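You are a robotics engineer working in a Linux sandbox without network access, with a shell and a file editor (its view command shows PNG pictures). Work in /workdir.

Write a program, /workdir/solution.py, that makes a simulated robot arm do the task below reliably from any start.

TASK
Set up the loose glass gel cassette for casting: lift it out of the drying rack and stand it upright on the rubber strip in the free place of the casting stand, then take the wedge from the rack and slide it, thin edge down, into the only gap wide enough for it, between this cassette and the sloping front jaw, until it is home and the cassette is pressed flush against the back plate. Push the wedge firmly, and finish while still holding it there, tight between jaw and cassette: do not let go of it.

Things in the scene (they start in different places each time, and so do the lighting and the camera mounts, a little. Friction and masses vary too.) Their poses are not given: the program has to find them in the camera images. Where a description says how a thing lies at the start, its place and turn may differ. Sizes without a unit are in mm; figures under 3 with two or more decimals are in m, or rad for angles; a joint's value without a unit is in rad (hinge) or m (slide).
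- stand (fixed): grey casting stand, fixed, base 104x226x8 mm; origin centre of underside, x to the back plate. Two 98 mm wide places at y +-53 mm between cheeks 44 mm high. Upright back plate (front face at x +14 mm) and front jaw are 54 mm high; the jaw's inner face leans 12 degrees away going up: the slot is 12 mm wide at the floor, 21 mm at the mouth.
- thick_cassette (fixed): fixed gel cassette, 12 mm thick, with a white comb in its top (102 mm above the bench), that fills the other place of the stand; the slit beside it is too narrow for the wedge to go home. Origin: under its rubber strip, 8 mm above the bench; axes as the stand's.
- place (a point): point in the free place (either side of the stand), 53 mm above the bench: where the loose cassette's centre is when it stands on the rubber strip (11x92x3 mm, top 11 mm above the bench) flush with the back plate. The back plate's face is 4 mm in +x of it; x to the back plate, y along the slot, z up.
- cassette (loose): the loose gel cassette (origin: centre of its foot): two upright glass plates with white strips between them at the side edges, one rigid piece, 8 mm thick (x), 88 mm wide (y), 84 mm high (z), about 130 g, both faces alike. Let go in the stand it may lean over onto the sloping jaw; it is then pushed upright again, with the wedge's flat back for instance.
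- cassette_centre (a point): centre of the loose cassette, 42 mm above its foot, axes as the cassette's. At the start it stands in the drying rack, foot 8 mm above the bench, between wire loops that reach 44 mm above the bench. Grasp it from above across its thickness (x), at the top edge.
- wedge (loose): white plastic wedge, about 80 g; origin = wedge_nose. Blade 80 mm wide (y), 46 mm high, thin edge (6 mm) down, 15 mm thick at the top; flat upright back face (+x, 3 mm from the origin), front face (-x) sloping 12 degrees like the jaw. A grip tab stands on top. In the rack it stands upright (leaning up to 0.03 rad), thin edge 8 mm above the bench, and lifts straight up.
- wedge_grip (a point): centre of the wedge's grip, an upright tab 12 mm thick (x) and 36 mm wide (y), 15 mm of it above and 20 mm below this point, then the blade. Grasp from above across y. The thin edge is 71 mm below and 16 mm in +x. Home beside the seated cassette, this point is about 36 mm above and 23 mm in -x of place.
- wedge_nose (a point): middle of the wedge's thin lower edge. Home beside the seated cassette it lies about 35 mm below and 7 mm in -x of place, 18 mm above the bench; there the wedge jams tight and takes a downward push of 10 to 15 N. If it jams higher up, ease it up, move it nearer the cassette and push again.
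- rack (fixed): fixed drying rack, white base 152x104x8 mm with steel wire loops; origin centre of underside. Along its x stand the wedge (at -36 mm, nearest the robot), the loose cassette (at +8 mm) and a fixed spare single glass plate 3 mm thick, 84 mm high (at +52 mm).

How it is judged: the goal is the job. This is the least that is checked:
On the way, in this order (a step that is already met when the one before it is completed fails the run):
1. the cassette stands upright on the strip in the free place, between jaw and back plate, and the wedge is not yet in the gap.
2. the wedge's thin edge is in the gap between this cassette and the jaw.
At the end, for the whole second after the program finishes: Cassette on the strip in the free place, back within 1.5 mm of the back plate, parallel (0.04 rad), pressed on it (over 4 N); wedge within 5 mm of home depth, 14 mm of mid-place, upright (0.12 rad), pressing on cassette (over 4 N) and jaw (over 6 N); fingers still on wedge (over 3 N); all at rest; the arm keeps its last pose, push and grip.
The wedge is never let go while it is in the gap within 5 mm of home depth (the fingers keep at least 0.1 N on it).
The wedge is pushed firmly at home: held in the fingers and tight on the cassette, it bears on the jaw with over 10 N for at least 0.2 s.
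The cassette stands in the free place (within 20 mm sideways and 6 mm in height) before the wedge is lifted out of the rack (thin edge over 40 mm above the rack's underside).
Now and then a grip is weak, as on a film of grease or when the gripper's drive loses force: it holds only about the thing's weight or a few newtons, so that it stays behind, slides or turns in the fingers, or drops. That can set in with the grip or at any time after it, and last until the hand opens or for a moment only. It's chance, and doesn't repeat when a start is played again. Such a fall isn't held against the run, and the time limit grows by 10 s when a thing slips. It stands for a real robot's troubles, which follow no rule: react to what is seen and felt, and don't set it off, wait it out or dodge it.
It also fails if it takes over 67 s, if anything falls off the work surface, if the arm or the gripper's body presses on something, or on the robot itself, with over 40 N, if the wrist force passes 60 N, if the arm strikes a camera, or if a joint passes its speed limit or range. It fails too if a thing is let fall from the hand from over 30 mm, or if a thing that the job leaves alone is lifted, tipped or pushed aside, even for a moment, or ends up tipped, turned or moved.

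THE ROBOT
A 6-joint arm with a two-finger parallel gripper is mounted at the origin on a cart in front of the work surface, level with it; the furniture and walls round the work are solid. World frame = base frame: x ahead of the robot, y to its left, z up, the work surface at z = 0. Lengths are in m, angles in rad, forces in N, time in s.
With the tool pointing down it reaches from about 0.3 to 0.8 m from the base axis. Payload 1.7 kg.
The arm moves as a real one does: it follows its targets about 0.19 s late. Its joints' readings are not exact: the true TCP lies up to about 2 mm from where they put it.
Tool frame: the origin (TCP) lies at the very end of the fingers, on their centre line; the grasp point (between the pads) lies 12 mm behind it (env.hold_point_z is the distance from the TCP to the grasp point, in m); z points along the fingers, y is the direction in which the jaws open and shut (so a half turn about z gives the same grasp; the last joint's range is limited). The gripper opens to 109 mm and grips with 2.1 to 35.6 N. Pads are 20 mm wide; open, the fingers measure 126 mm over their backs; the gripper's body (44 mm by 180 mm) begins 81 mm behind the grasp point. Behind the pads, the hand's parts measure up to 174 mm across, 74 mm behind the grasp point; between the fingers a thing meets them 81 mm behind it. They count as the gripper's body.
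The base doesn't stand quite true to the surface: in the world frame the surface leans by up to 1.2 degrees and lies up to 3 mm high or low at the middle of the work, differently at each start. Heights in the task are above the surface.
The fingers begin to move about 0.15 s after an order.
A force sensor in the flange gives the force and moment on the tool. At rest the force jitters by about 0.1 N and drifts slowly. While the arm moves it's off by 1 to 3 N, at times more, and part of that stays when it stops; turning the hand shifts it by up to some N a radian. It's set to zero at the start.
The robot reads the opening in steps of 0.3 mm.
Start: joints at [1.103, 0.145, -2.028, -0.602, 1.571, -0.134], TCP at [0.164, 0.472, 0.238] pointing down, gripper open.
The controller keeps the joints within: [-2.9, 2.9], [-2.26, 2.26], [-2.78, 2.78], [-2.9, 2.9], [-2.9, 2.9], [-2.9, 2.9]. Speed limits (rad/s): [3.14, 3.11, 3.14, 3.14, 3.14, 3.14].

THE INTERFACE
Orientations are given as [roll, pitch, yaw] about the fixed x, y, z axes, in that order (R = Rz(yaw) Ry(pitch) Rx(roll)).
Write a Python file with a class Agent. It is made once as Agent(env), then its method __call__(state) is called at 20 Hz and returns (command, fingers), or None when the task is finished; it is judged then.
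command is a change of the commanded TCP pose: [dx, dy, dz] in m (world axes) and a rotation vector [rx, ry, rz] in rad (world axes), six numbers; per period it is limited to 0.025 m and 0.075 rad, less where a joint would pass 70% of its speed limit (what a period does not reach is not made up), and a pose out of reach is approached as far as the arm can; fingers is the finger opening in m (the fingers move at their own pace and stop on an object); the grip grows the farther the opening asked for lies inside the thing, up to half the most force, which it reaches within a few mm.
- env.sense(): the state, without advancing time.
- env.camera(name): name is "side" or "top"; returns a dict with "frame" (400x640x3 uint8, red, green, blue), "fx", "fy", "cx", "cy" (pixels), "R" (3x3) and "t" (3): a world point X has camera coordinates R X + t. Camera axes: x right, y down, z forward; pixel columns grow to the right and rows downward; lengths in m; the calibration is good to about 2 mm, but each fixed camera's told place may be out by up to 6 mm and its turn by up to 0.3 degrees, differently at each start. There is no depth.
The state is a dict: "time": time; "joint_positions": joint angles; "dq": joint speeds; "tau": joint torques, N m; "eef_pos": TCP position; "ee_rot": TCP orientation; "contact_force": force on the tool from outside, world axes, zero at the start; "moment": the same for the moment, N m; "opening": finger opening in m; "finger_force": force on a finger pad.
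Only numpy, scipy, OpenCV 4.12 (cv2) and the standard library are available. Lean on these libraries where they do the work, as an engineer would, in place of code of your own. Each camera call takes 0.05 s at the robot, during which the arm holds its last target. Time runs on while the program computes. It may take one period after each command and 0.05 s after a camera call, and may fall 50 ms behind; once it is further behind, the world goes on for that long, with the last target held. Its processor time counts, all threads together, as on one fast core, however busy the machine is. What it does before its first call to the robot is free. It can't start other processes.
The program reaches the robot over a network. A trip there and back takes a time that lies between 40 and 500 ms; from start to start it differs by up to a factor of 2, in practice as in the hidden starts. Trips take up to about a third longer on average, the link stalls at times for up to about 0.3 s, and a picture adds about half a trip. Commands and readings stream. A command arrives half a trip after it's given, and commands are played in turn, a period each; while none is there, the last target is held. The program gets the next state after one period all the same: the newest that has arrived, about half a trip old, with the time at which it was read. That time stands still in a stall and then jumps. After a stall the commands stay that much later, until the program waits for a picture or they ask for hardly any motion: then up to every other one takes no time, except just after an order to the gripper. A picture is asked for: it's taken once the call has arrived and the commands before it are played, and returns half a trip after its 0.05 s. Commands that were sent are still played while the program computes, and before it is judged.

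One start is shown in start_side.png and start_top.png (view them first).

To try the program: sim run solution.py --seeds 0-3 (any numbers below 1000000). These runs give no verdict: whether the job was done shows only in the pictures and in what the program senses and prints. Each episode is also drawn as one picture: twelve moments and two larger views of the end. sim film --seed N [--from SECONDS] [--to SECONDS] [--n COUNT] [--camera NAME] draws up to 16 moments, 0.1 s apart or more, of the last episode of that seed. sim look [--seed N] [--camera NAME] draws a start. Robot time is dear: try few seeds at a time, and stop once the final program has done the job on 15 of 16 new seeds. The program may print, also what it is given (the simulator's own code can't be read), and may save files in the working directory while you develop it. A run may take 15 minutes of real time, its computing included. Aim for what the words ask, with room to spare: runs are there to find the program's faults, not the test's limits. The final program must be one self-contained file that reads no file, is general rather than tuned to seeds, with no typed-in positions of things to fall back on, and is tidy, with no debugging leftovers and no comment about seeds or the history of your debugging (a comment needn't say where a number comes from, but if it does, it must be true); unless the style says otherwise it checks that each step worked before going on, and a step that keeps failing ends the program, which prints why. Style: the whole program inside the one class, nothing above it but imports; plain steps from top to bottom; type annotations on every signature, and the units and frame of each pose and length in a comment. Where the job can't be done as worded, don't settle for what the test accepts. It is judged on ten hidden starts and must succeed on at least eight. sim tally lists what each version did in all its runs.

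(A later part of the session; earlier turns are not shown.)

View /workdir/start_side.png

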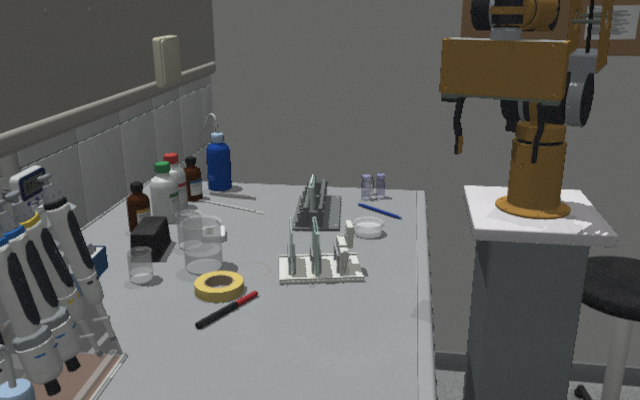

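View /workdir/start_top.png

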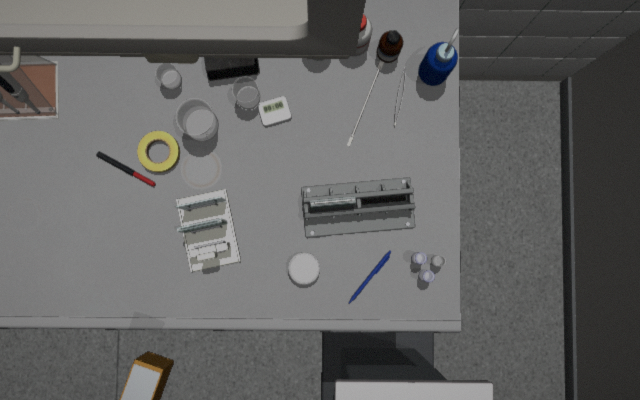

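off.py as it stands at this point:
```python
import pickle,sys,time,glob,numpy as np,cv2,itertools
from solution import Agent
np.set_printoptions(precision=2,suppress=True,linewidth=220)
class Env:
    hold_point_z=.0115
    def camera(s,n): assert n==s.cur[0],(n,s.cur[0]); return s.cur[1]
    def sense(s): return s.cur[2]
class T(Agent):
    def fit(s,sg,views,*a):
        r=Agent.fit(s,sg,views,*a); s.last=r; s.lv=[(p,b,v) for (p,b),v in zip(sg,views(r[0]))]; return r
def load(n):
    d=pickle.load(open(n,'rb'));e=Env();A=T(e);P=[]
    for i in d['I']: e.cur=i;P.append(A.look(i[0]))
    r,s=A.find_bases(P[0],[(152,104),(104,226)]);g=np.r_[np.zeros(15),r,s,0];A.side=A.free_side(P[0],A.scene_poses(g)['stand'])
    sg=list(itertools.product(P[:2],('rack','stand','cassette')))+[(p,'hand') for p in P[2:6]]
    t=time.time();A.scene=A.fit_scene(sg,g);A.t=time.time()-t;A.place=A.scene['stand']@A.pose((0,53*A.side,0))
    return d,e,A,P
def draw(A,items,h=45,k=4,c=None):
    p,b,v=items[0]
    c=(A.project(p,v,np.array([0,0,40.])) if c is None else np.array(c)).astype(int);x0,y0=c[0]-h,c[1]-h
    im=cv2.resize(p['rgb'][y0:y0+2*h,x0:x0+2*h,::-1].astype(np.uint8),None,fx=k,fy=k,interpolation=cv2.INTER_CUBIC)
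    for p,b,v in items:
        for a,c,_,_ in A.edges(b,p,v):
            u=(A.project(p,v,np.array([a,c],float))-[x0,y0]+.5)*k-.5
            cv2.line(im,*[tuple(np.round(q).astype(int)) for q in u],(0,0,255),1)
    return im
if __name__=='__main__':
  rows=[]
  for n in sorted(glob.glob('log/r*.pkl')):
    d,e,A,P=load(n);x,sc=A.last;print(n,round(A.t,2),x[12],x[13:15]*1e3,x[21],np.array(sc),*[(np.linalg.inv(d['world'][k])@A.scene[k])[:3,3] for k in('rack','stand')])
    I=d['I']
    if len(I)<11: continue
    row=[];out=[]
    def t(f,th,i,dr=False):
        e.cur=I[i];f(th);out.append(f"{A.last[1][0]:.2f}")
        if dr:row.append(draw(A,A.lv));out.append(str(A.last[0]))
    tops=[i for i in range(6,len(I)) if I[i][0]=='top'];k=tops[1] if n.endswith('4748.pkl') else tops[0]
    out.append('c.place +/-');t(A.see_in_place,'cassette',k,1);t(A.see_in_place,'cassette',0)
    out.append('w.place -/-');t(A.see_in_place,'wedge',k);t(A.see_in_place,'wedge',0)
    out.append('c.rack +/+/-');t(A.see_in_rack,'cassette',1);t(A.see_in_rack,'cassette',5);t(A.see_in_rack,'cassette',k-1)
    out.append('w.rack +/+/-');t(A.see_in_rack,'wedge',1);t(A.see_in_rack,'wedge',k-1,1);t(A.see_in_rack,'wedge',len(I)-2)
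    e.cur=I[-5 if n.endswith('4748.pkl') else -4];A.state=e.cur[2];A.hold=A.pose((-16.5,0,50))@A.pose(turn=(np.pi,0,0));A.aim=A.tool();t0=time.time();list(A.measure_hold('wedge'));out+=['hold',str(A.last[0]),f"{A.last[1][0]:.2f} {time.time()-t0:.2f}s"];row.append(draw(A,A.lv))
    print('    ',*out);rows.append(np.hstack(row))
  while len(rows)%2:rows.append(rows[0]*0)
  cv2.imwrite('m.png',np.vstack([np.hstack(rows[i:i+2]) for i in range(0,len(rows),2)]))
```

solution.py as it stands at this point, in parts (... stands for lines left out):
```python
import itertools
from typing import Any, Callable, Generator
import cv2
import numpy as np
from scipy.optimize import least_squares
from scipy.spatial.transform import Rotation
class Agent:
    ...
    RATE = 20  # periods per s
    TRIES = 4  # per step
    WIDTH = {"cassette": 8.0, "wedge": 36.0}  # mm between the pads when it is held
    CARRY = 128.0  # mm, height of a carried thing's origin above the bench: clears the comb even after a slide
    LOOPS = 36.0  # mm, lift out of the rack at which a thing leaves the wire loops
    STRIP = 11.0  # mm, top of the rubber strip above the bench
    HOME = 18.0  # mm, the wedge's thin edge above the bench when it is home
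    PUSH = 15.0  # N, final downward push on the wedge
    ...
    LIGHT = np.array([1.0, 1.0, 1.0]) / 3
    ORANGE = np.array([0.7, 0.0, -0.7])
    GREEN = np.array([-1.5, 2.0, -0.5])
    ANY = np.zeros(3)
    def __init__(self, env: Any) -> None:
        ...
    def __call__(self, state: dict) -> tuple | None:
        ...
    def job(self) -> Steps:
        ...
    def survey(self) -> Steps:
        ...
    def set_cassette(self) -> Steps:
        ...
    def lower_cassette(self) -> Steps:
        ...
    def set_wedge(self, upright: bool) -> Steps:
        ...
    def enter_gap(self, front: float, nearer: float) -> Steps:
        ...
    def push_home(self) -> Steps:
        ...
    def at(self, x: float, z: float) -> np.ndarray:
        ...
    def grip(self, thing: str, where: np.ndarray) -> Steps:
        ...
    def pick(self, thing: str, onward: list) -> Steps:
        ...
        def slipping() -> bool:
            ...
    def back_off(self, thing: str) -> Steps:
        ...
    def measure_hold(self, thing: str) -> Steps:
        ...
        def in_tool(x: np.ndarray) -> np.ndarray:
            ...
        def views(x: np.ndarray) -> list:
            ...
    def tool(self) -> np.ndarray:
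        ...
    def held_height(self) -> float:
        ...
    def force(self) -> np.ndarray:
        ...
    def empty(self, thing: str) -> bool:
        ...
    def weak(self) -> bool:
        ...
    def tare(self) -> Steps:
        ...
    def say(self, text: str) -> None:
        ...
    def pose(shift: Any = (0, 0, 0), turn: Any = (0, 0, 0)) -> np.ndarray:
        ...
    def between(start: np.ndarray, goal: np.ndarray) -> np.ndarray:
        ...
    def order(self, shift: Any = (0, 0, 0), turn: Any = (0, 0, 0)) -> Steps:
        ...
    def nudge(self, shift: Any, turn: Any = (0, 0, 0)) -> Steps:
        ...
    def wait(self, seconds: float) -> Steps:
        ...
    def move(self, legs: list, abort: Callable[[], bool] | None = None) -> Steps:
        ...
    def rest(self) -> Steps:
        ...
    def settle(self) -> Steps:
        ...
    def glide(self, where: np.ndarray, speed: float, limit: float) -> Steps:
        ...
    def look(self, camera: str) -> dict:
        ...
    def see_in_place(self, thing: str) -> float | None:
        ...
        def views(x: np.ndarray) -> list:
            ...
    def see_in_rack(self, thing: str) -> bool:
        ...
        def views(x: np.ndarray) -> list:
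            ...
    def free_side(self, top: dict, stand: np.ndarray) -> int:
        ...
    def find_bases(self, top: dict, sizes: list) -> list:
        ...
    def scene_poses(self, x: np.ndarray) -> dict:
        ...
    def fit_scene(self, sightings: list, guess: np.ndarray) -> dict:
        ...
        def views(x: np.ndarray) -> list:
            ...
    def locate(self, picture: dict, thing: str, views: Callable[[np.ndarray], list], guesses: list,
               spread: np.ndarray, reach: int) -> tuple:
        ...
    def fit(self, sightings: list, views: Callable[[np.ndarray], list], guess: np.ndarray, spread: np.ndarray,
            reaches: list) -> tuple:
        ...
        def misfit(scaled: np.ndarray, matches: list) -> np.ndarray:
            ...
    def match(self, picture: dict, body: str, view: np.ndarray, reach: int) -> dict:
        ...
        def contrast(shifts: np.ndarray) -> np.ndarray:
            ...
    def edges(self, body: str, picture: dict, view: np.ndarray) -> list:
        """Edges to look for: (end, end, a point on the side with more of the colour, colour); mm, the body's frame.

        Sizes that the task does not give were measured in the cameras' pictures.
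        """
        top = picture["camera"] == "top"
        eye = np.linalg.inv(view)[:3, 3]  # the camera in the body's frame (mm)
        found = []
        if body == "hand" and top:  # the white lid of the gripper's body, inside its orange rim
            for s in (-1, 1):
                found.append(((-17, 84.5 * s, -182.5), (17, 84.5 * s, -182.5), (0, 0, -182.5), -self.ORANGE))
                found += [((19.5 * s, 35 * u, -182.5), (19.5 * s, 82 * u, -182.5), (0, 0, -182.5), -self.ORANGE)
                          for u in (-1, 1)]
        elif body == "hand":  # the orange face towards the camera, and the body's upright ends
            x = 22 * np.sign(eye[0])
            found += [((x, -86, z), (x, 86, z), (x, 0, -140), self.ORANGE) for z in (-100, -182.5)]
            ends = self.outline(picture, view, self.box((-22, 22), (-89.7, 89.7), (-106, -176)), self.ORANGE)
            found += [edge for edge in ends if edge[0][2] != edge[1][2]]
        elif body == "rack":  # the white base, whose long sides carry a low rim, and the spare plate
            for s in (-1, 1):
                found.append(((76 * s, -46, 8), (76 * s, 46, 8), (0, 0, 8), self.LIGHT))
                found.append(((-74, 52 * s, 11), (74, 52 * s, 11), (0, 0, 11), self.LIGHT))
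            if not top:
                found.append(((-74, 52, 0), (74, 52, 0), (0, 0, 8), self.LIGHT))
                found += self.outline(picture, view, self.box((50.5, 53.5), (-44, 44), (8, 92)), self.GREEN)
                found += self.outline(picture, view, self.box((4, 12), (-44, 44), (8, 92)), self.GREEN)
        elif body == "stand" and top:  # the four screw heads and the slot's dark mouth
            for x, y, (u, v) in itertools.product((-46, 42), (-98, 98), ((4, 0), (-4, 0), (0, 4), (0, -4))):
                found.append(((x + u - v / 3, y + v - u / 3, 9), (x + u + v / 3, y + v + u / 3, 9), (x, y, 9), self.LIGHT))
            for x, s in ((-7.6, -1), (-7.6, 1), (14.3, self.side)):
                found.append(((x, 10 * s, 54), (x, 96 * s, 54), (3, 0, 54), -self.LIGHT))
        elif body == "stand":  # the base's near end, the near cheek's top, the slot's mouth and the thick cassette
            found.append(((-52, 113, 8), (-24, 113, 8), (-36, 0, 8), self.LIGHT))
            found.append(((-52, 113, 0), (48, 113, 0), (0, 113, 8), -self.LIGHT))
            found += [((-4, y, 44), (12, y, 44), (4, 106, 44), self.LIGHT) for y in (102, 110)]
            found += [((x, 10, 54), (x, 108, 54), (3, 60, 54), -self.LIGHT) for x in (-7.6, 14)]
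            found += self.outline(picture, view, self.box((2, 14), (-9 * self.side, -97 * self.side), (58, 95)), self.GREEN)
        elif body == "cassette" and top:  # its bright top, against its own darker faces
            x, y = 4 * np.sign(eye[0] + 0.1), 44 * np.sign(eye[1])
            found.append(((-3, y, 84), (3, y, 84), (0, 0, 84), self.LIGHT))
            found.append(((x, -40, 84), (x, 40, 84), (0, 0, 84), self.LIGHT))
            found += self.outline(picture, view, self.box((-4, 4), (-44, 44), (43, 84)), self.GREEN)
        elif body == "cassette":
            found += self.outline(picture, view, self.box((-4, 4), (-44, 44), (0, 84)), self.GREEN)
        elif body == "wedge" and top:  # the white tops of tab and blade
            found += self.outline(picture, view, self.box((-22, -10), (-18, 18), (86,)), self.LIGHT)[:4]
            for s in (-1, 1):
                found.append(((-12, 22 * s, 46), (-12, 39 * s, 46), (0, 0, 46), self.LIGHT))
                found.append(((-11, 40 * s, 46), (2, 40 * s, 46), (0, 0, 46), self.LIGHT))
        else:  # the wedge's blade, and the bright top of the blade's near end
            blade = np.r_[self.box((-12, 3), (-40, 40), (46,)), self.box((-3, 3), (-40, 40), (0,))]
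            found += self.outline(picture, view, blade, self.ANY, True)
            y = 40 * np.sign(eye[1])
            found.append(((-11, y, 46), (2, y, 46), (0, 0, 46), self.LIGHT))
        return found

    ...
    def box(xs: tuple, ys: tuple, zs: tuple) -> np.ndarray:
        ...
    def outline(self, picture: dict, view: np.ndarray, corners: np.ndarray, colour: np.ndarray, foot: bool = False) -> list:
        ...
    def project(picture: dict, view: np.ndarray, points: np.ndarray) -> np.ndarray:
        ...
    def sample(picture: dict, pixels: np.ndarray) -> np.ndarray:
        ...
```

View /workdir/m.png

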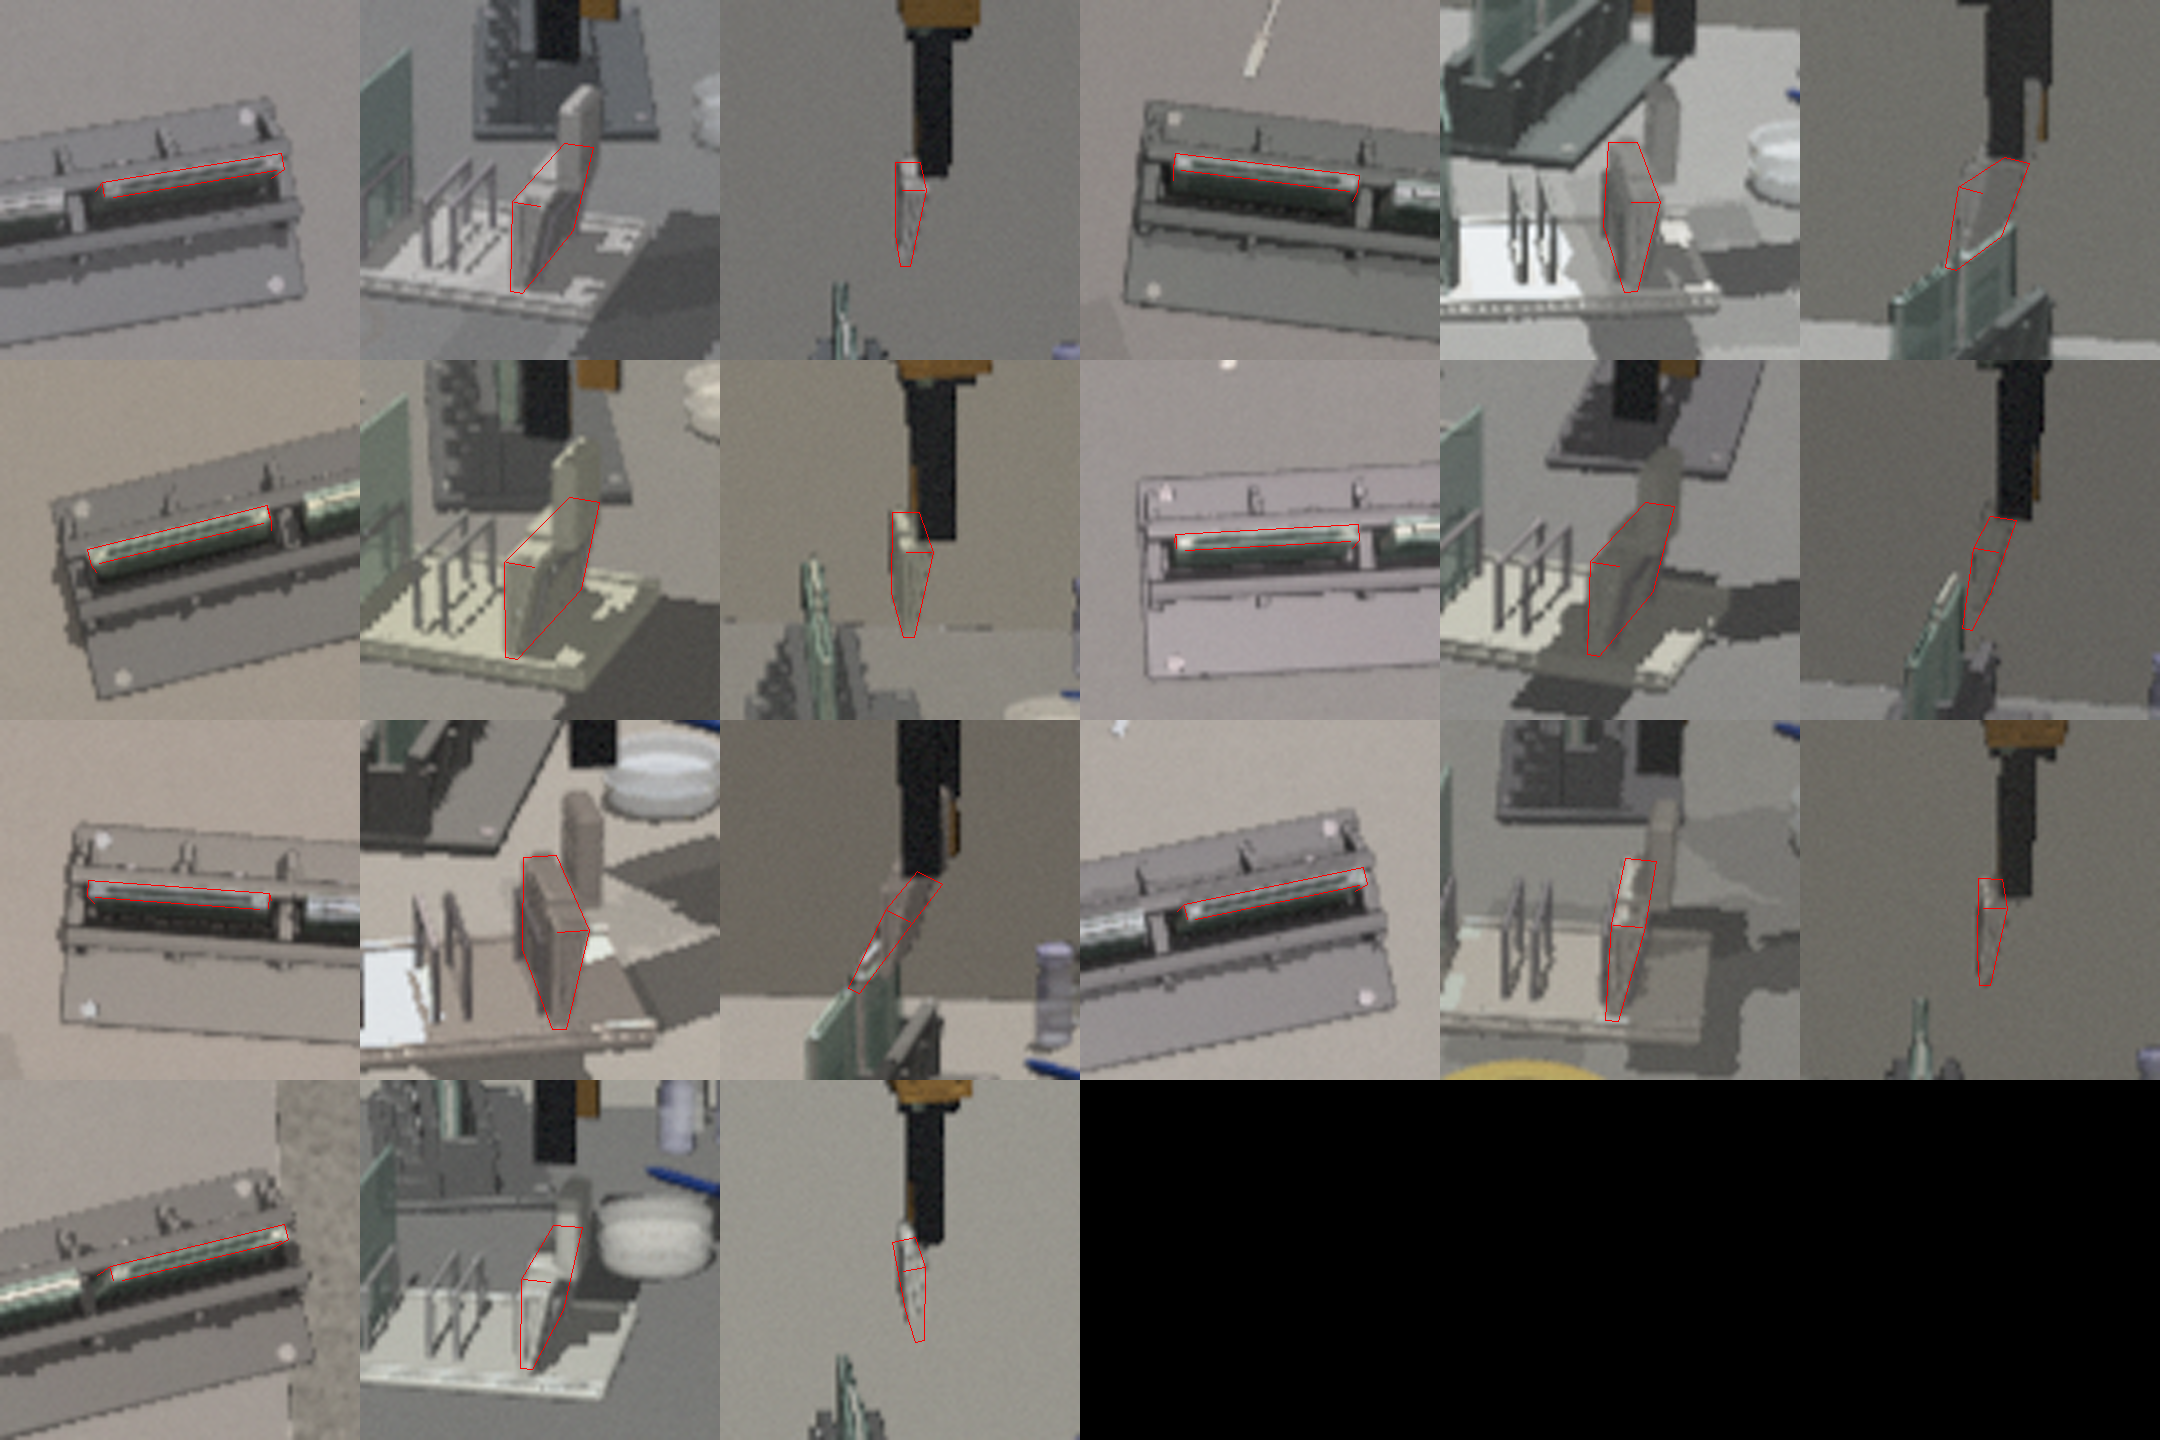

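```bash
cd /workdir; python3 - <<'E'
s=open('solution.py').read()
s=s.replace("""                found.append(((-74, 52, 0), (74, 52, 0), (0, 0, 8), self.LIGHT))
""","""                found += [((-74, y, z), (74, y, z), (0, lit, 11), self.LIGHT)
                          for y, z, lit in ((52, 0, 0), (-48, 8, 0), (-48, 11, -90))]
""")
open('solution.py','w').write(s)
E
OMP_NUM_THREADS=1 python3 off.py | grep log/
cat > df.py <<'E'
from off import *
R=[]
for n in sorted(glob.glob('log/r*.pkl')):
    d,e,A,P=load(n)
    if len(P)<11: continue
    p=P[-5 if n.endswith('4748.pkl') else -4];c=A.project(p,A.scene['side']@p['told']@p['hand'],np.array([0,0,20.])).astype(int)
    D=np.linalg.norm(cv2.GaussianBlur(p['rgb']-P[1]['rgb'],(0,0),.6),axis=2)[c[1]-35:c[1]+35,c[0]-30:c[0]+30]
    R.append(cv2.resize(np.clip(D*10,0,255).astype(np.uint8),None,fx=5,fy=5,interpolation=0))
    tops=[i for i in range(6,len(P)) if P[i]['camera']=='top'];k=tops[1] if n.endswith('4748.pkl') else tops[0]
    for q in(P[0],P[k]):
        b=lambda x0,x1,z:A.sample(q,A.project(q,A.scene['top']@q['told']@A.place,np.stack(np.meshgrid(np.linspace(x0,x1,5),np.linspace(-35,35,30),z),-1)[:,:,0])).mean()
        print(n,np.array([b(9,12.5,54),b(-6,-1,54),b(17,22,54)]),end='')
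    print()
cv2.imwrite('m.png',np.hstack(R))
E
python3 df.py
```

View /workdir/m.png

```text
log/r1736_4953.pkl 0.15 0.8984542625257699 [ 2.95 14.61] 0.7813980414101581 [0.79 0.96 0.43 0.26 0.6  0.42 0.49 0.87 0.81 0.86] [0.42 0.12 0.31] [-0.19  0.12  0.07]
log/r1781_4852.pkl 0.15 -0.43551579294880655 [ -8.77 -16.34] -0.29407250840120136 [0.93 0.97 0.62 0.33 0.67 0.38 0.72 0.75 0.44 0.78] [-0.65  0.6  -4.65] [-0.58 -0.27  2.  ]
log/r1993_4748.pkl 0.16 -1.5208484180858877 [-0.19 22.98] -0.16410599640936324 [0.77 0.95 0.77 0.29 0.64 0.49 0.46 0.88 0.86 0.85] [0.27 0.03 6.74] [-0.41  0.15  6.28]
log/r2009_4882.pkl 0.17 -1.9666787060269424 [  3.93 -12.93] -3.2644125153201555 [0.97 0.97 0.73 0.27 0.59 0.42 0.48 0.75 0.82 0.79] [-0.34  0.06  0.19] [0.01 0.06 0.04]
log/r2020_4971.pkl 0.15 0.15749475841966512 [17.19 -0.13] -0.44906396176505053 [0.84 0.98 0.58 0.4  0.76 0.5  0.76 0.72 0.7  0.77] [-0.08  0.05  0.26] [-0.05  0.09  0.18]
log/r2023_5106.pkl 0.18 1.2276432888602522 [-4.16 16.23] -51.32217229042891 [0.8  0.99 0.27 0.34 0.48 0.21 0.49 0.76 0.8  0.78] [-0.05 -0.04 -0.02] [-0.42 -0.04 -0.1 ]
log/r2065_5127.pkl 0.16 1.1546610494242135 [-8.54 -1.4 ] 1.173825558104947 [0.98 0.97 0.78 0.37 0.64 0.45 0.79 0.83 0.7  0.86] [-0.3   0.83  1.69] [-0.04 -0.05  8.02]
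log/r2102_4898.pkl 0.18 -2.592144225105772 [-10.97  -2.93] -12.816103174095877 [0.98 0.97 0.54 0.23 0.44 0.42 0.55 0.92 0.79 0.89] [-0.02  0.2   0.34] [0.13 0.24 0.38]
log/r1736_4953.pkl [ 51.66  59.33 119.18]log/r1736_4953.pkl [ 98.63  55.41 126.04]
log/r1781_4852.pkl [ 31.76  36.95 108.05]log/r1781_4852.pkl [ 80.75  37.82 123.26]
log/r1993_4748.pkl [ 40.53  53.39 112.33]log/r1993_4748.pkl [103.04  49.13 122.91]
log/r2009_4882.pkl [ 51.97  56.85 147.4 ]log/r2009_4882.pkl [117.8   62.23 156.28]
log/r2020_4971.pkl [ 39.58  42.63 132.23]log/r2020_4971.pkl [ 96.43  45.59 140.33]
log/r2023_5106.pkl [ 34.72  46.15 124.93]log/r2023_5106.pkl [106.68  44.43 121.08]
log/r2102_4898.pkl [ 35.52  51.16 115.06]log/r2102_4898.pkl [108.91  46.02 122.76]
```

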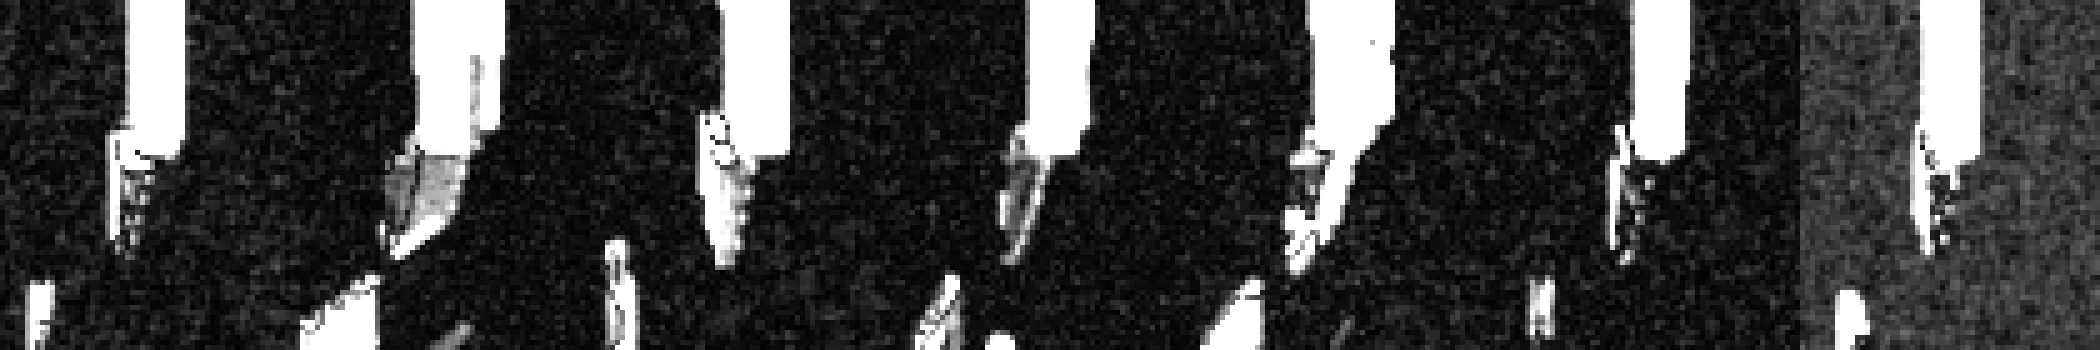

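```bash
cd /workdir; cat > pr2.py <<'E'
from off import *
im=np.full((1200,1800,3),255,np.uint8);ims=[]
for j,n in enumerate(sorted(glob.glob('log/r*.pkl'))):
    d=pickle.load(open(n,'rb'));e=Env();A=T(e);e.cur=d['I'][1];p=A.look('side');w=d['world']
    dz=6.6 if n[5:9] in('1993','2065') else 7.5 if n[5:9]=='2102' else 0
    cam=w['side']@p['told']
    if n[5:9] in('1993','2065'): v=cam@w['rack']
    else: v=cam@w['rack']@A.pose((0,0,dz))
    Z=np.arange(-10,25,.25);col=(j*30,255-j*30,(j*90)%255)
    for r,(y,xs) in enumerate(((52,np.arange(-70,70)),(-52,np.r_[-74:-62,20:35,62:74]))):
        G=np.stack(np.meshgrid(xs,y,Z,indexing='ij'),-1)[:,0].astype(float);pr=np.median(A.sample(p,A.project(p,v,G)).mean(2),0)
        cv2.polylines(im,[np.c_[(Z+10)*50,r*600+590-pr*2.4].astype(np.int32)],False,col,2)
        cv2.putText(im,n[5:9],(5+j*60,15),0,.6,col)
for z in range(-10,25):cv2.line(im,((z+10)*50,20),((z+10)*50,1200),(200,)*3);cv2.putText(im,str(z),((z+10)*50,600),0,.5,0)
cv2.imwrite('m.png',im)
E
python3 pr2.py
```

View /workdir/m.png

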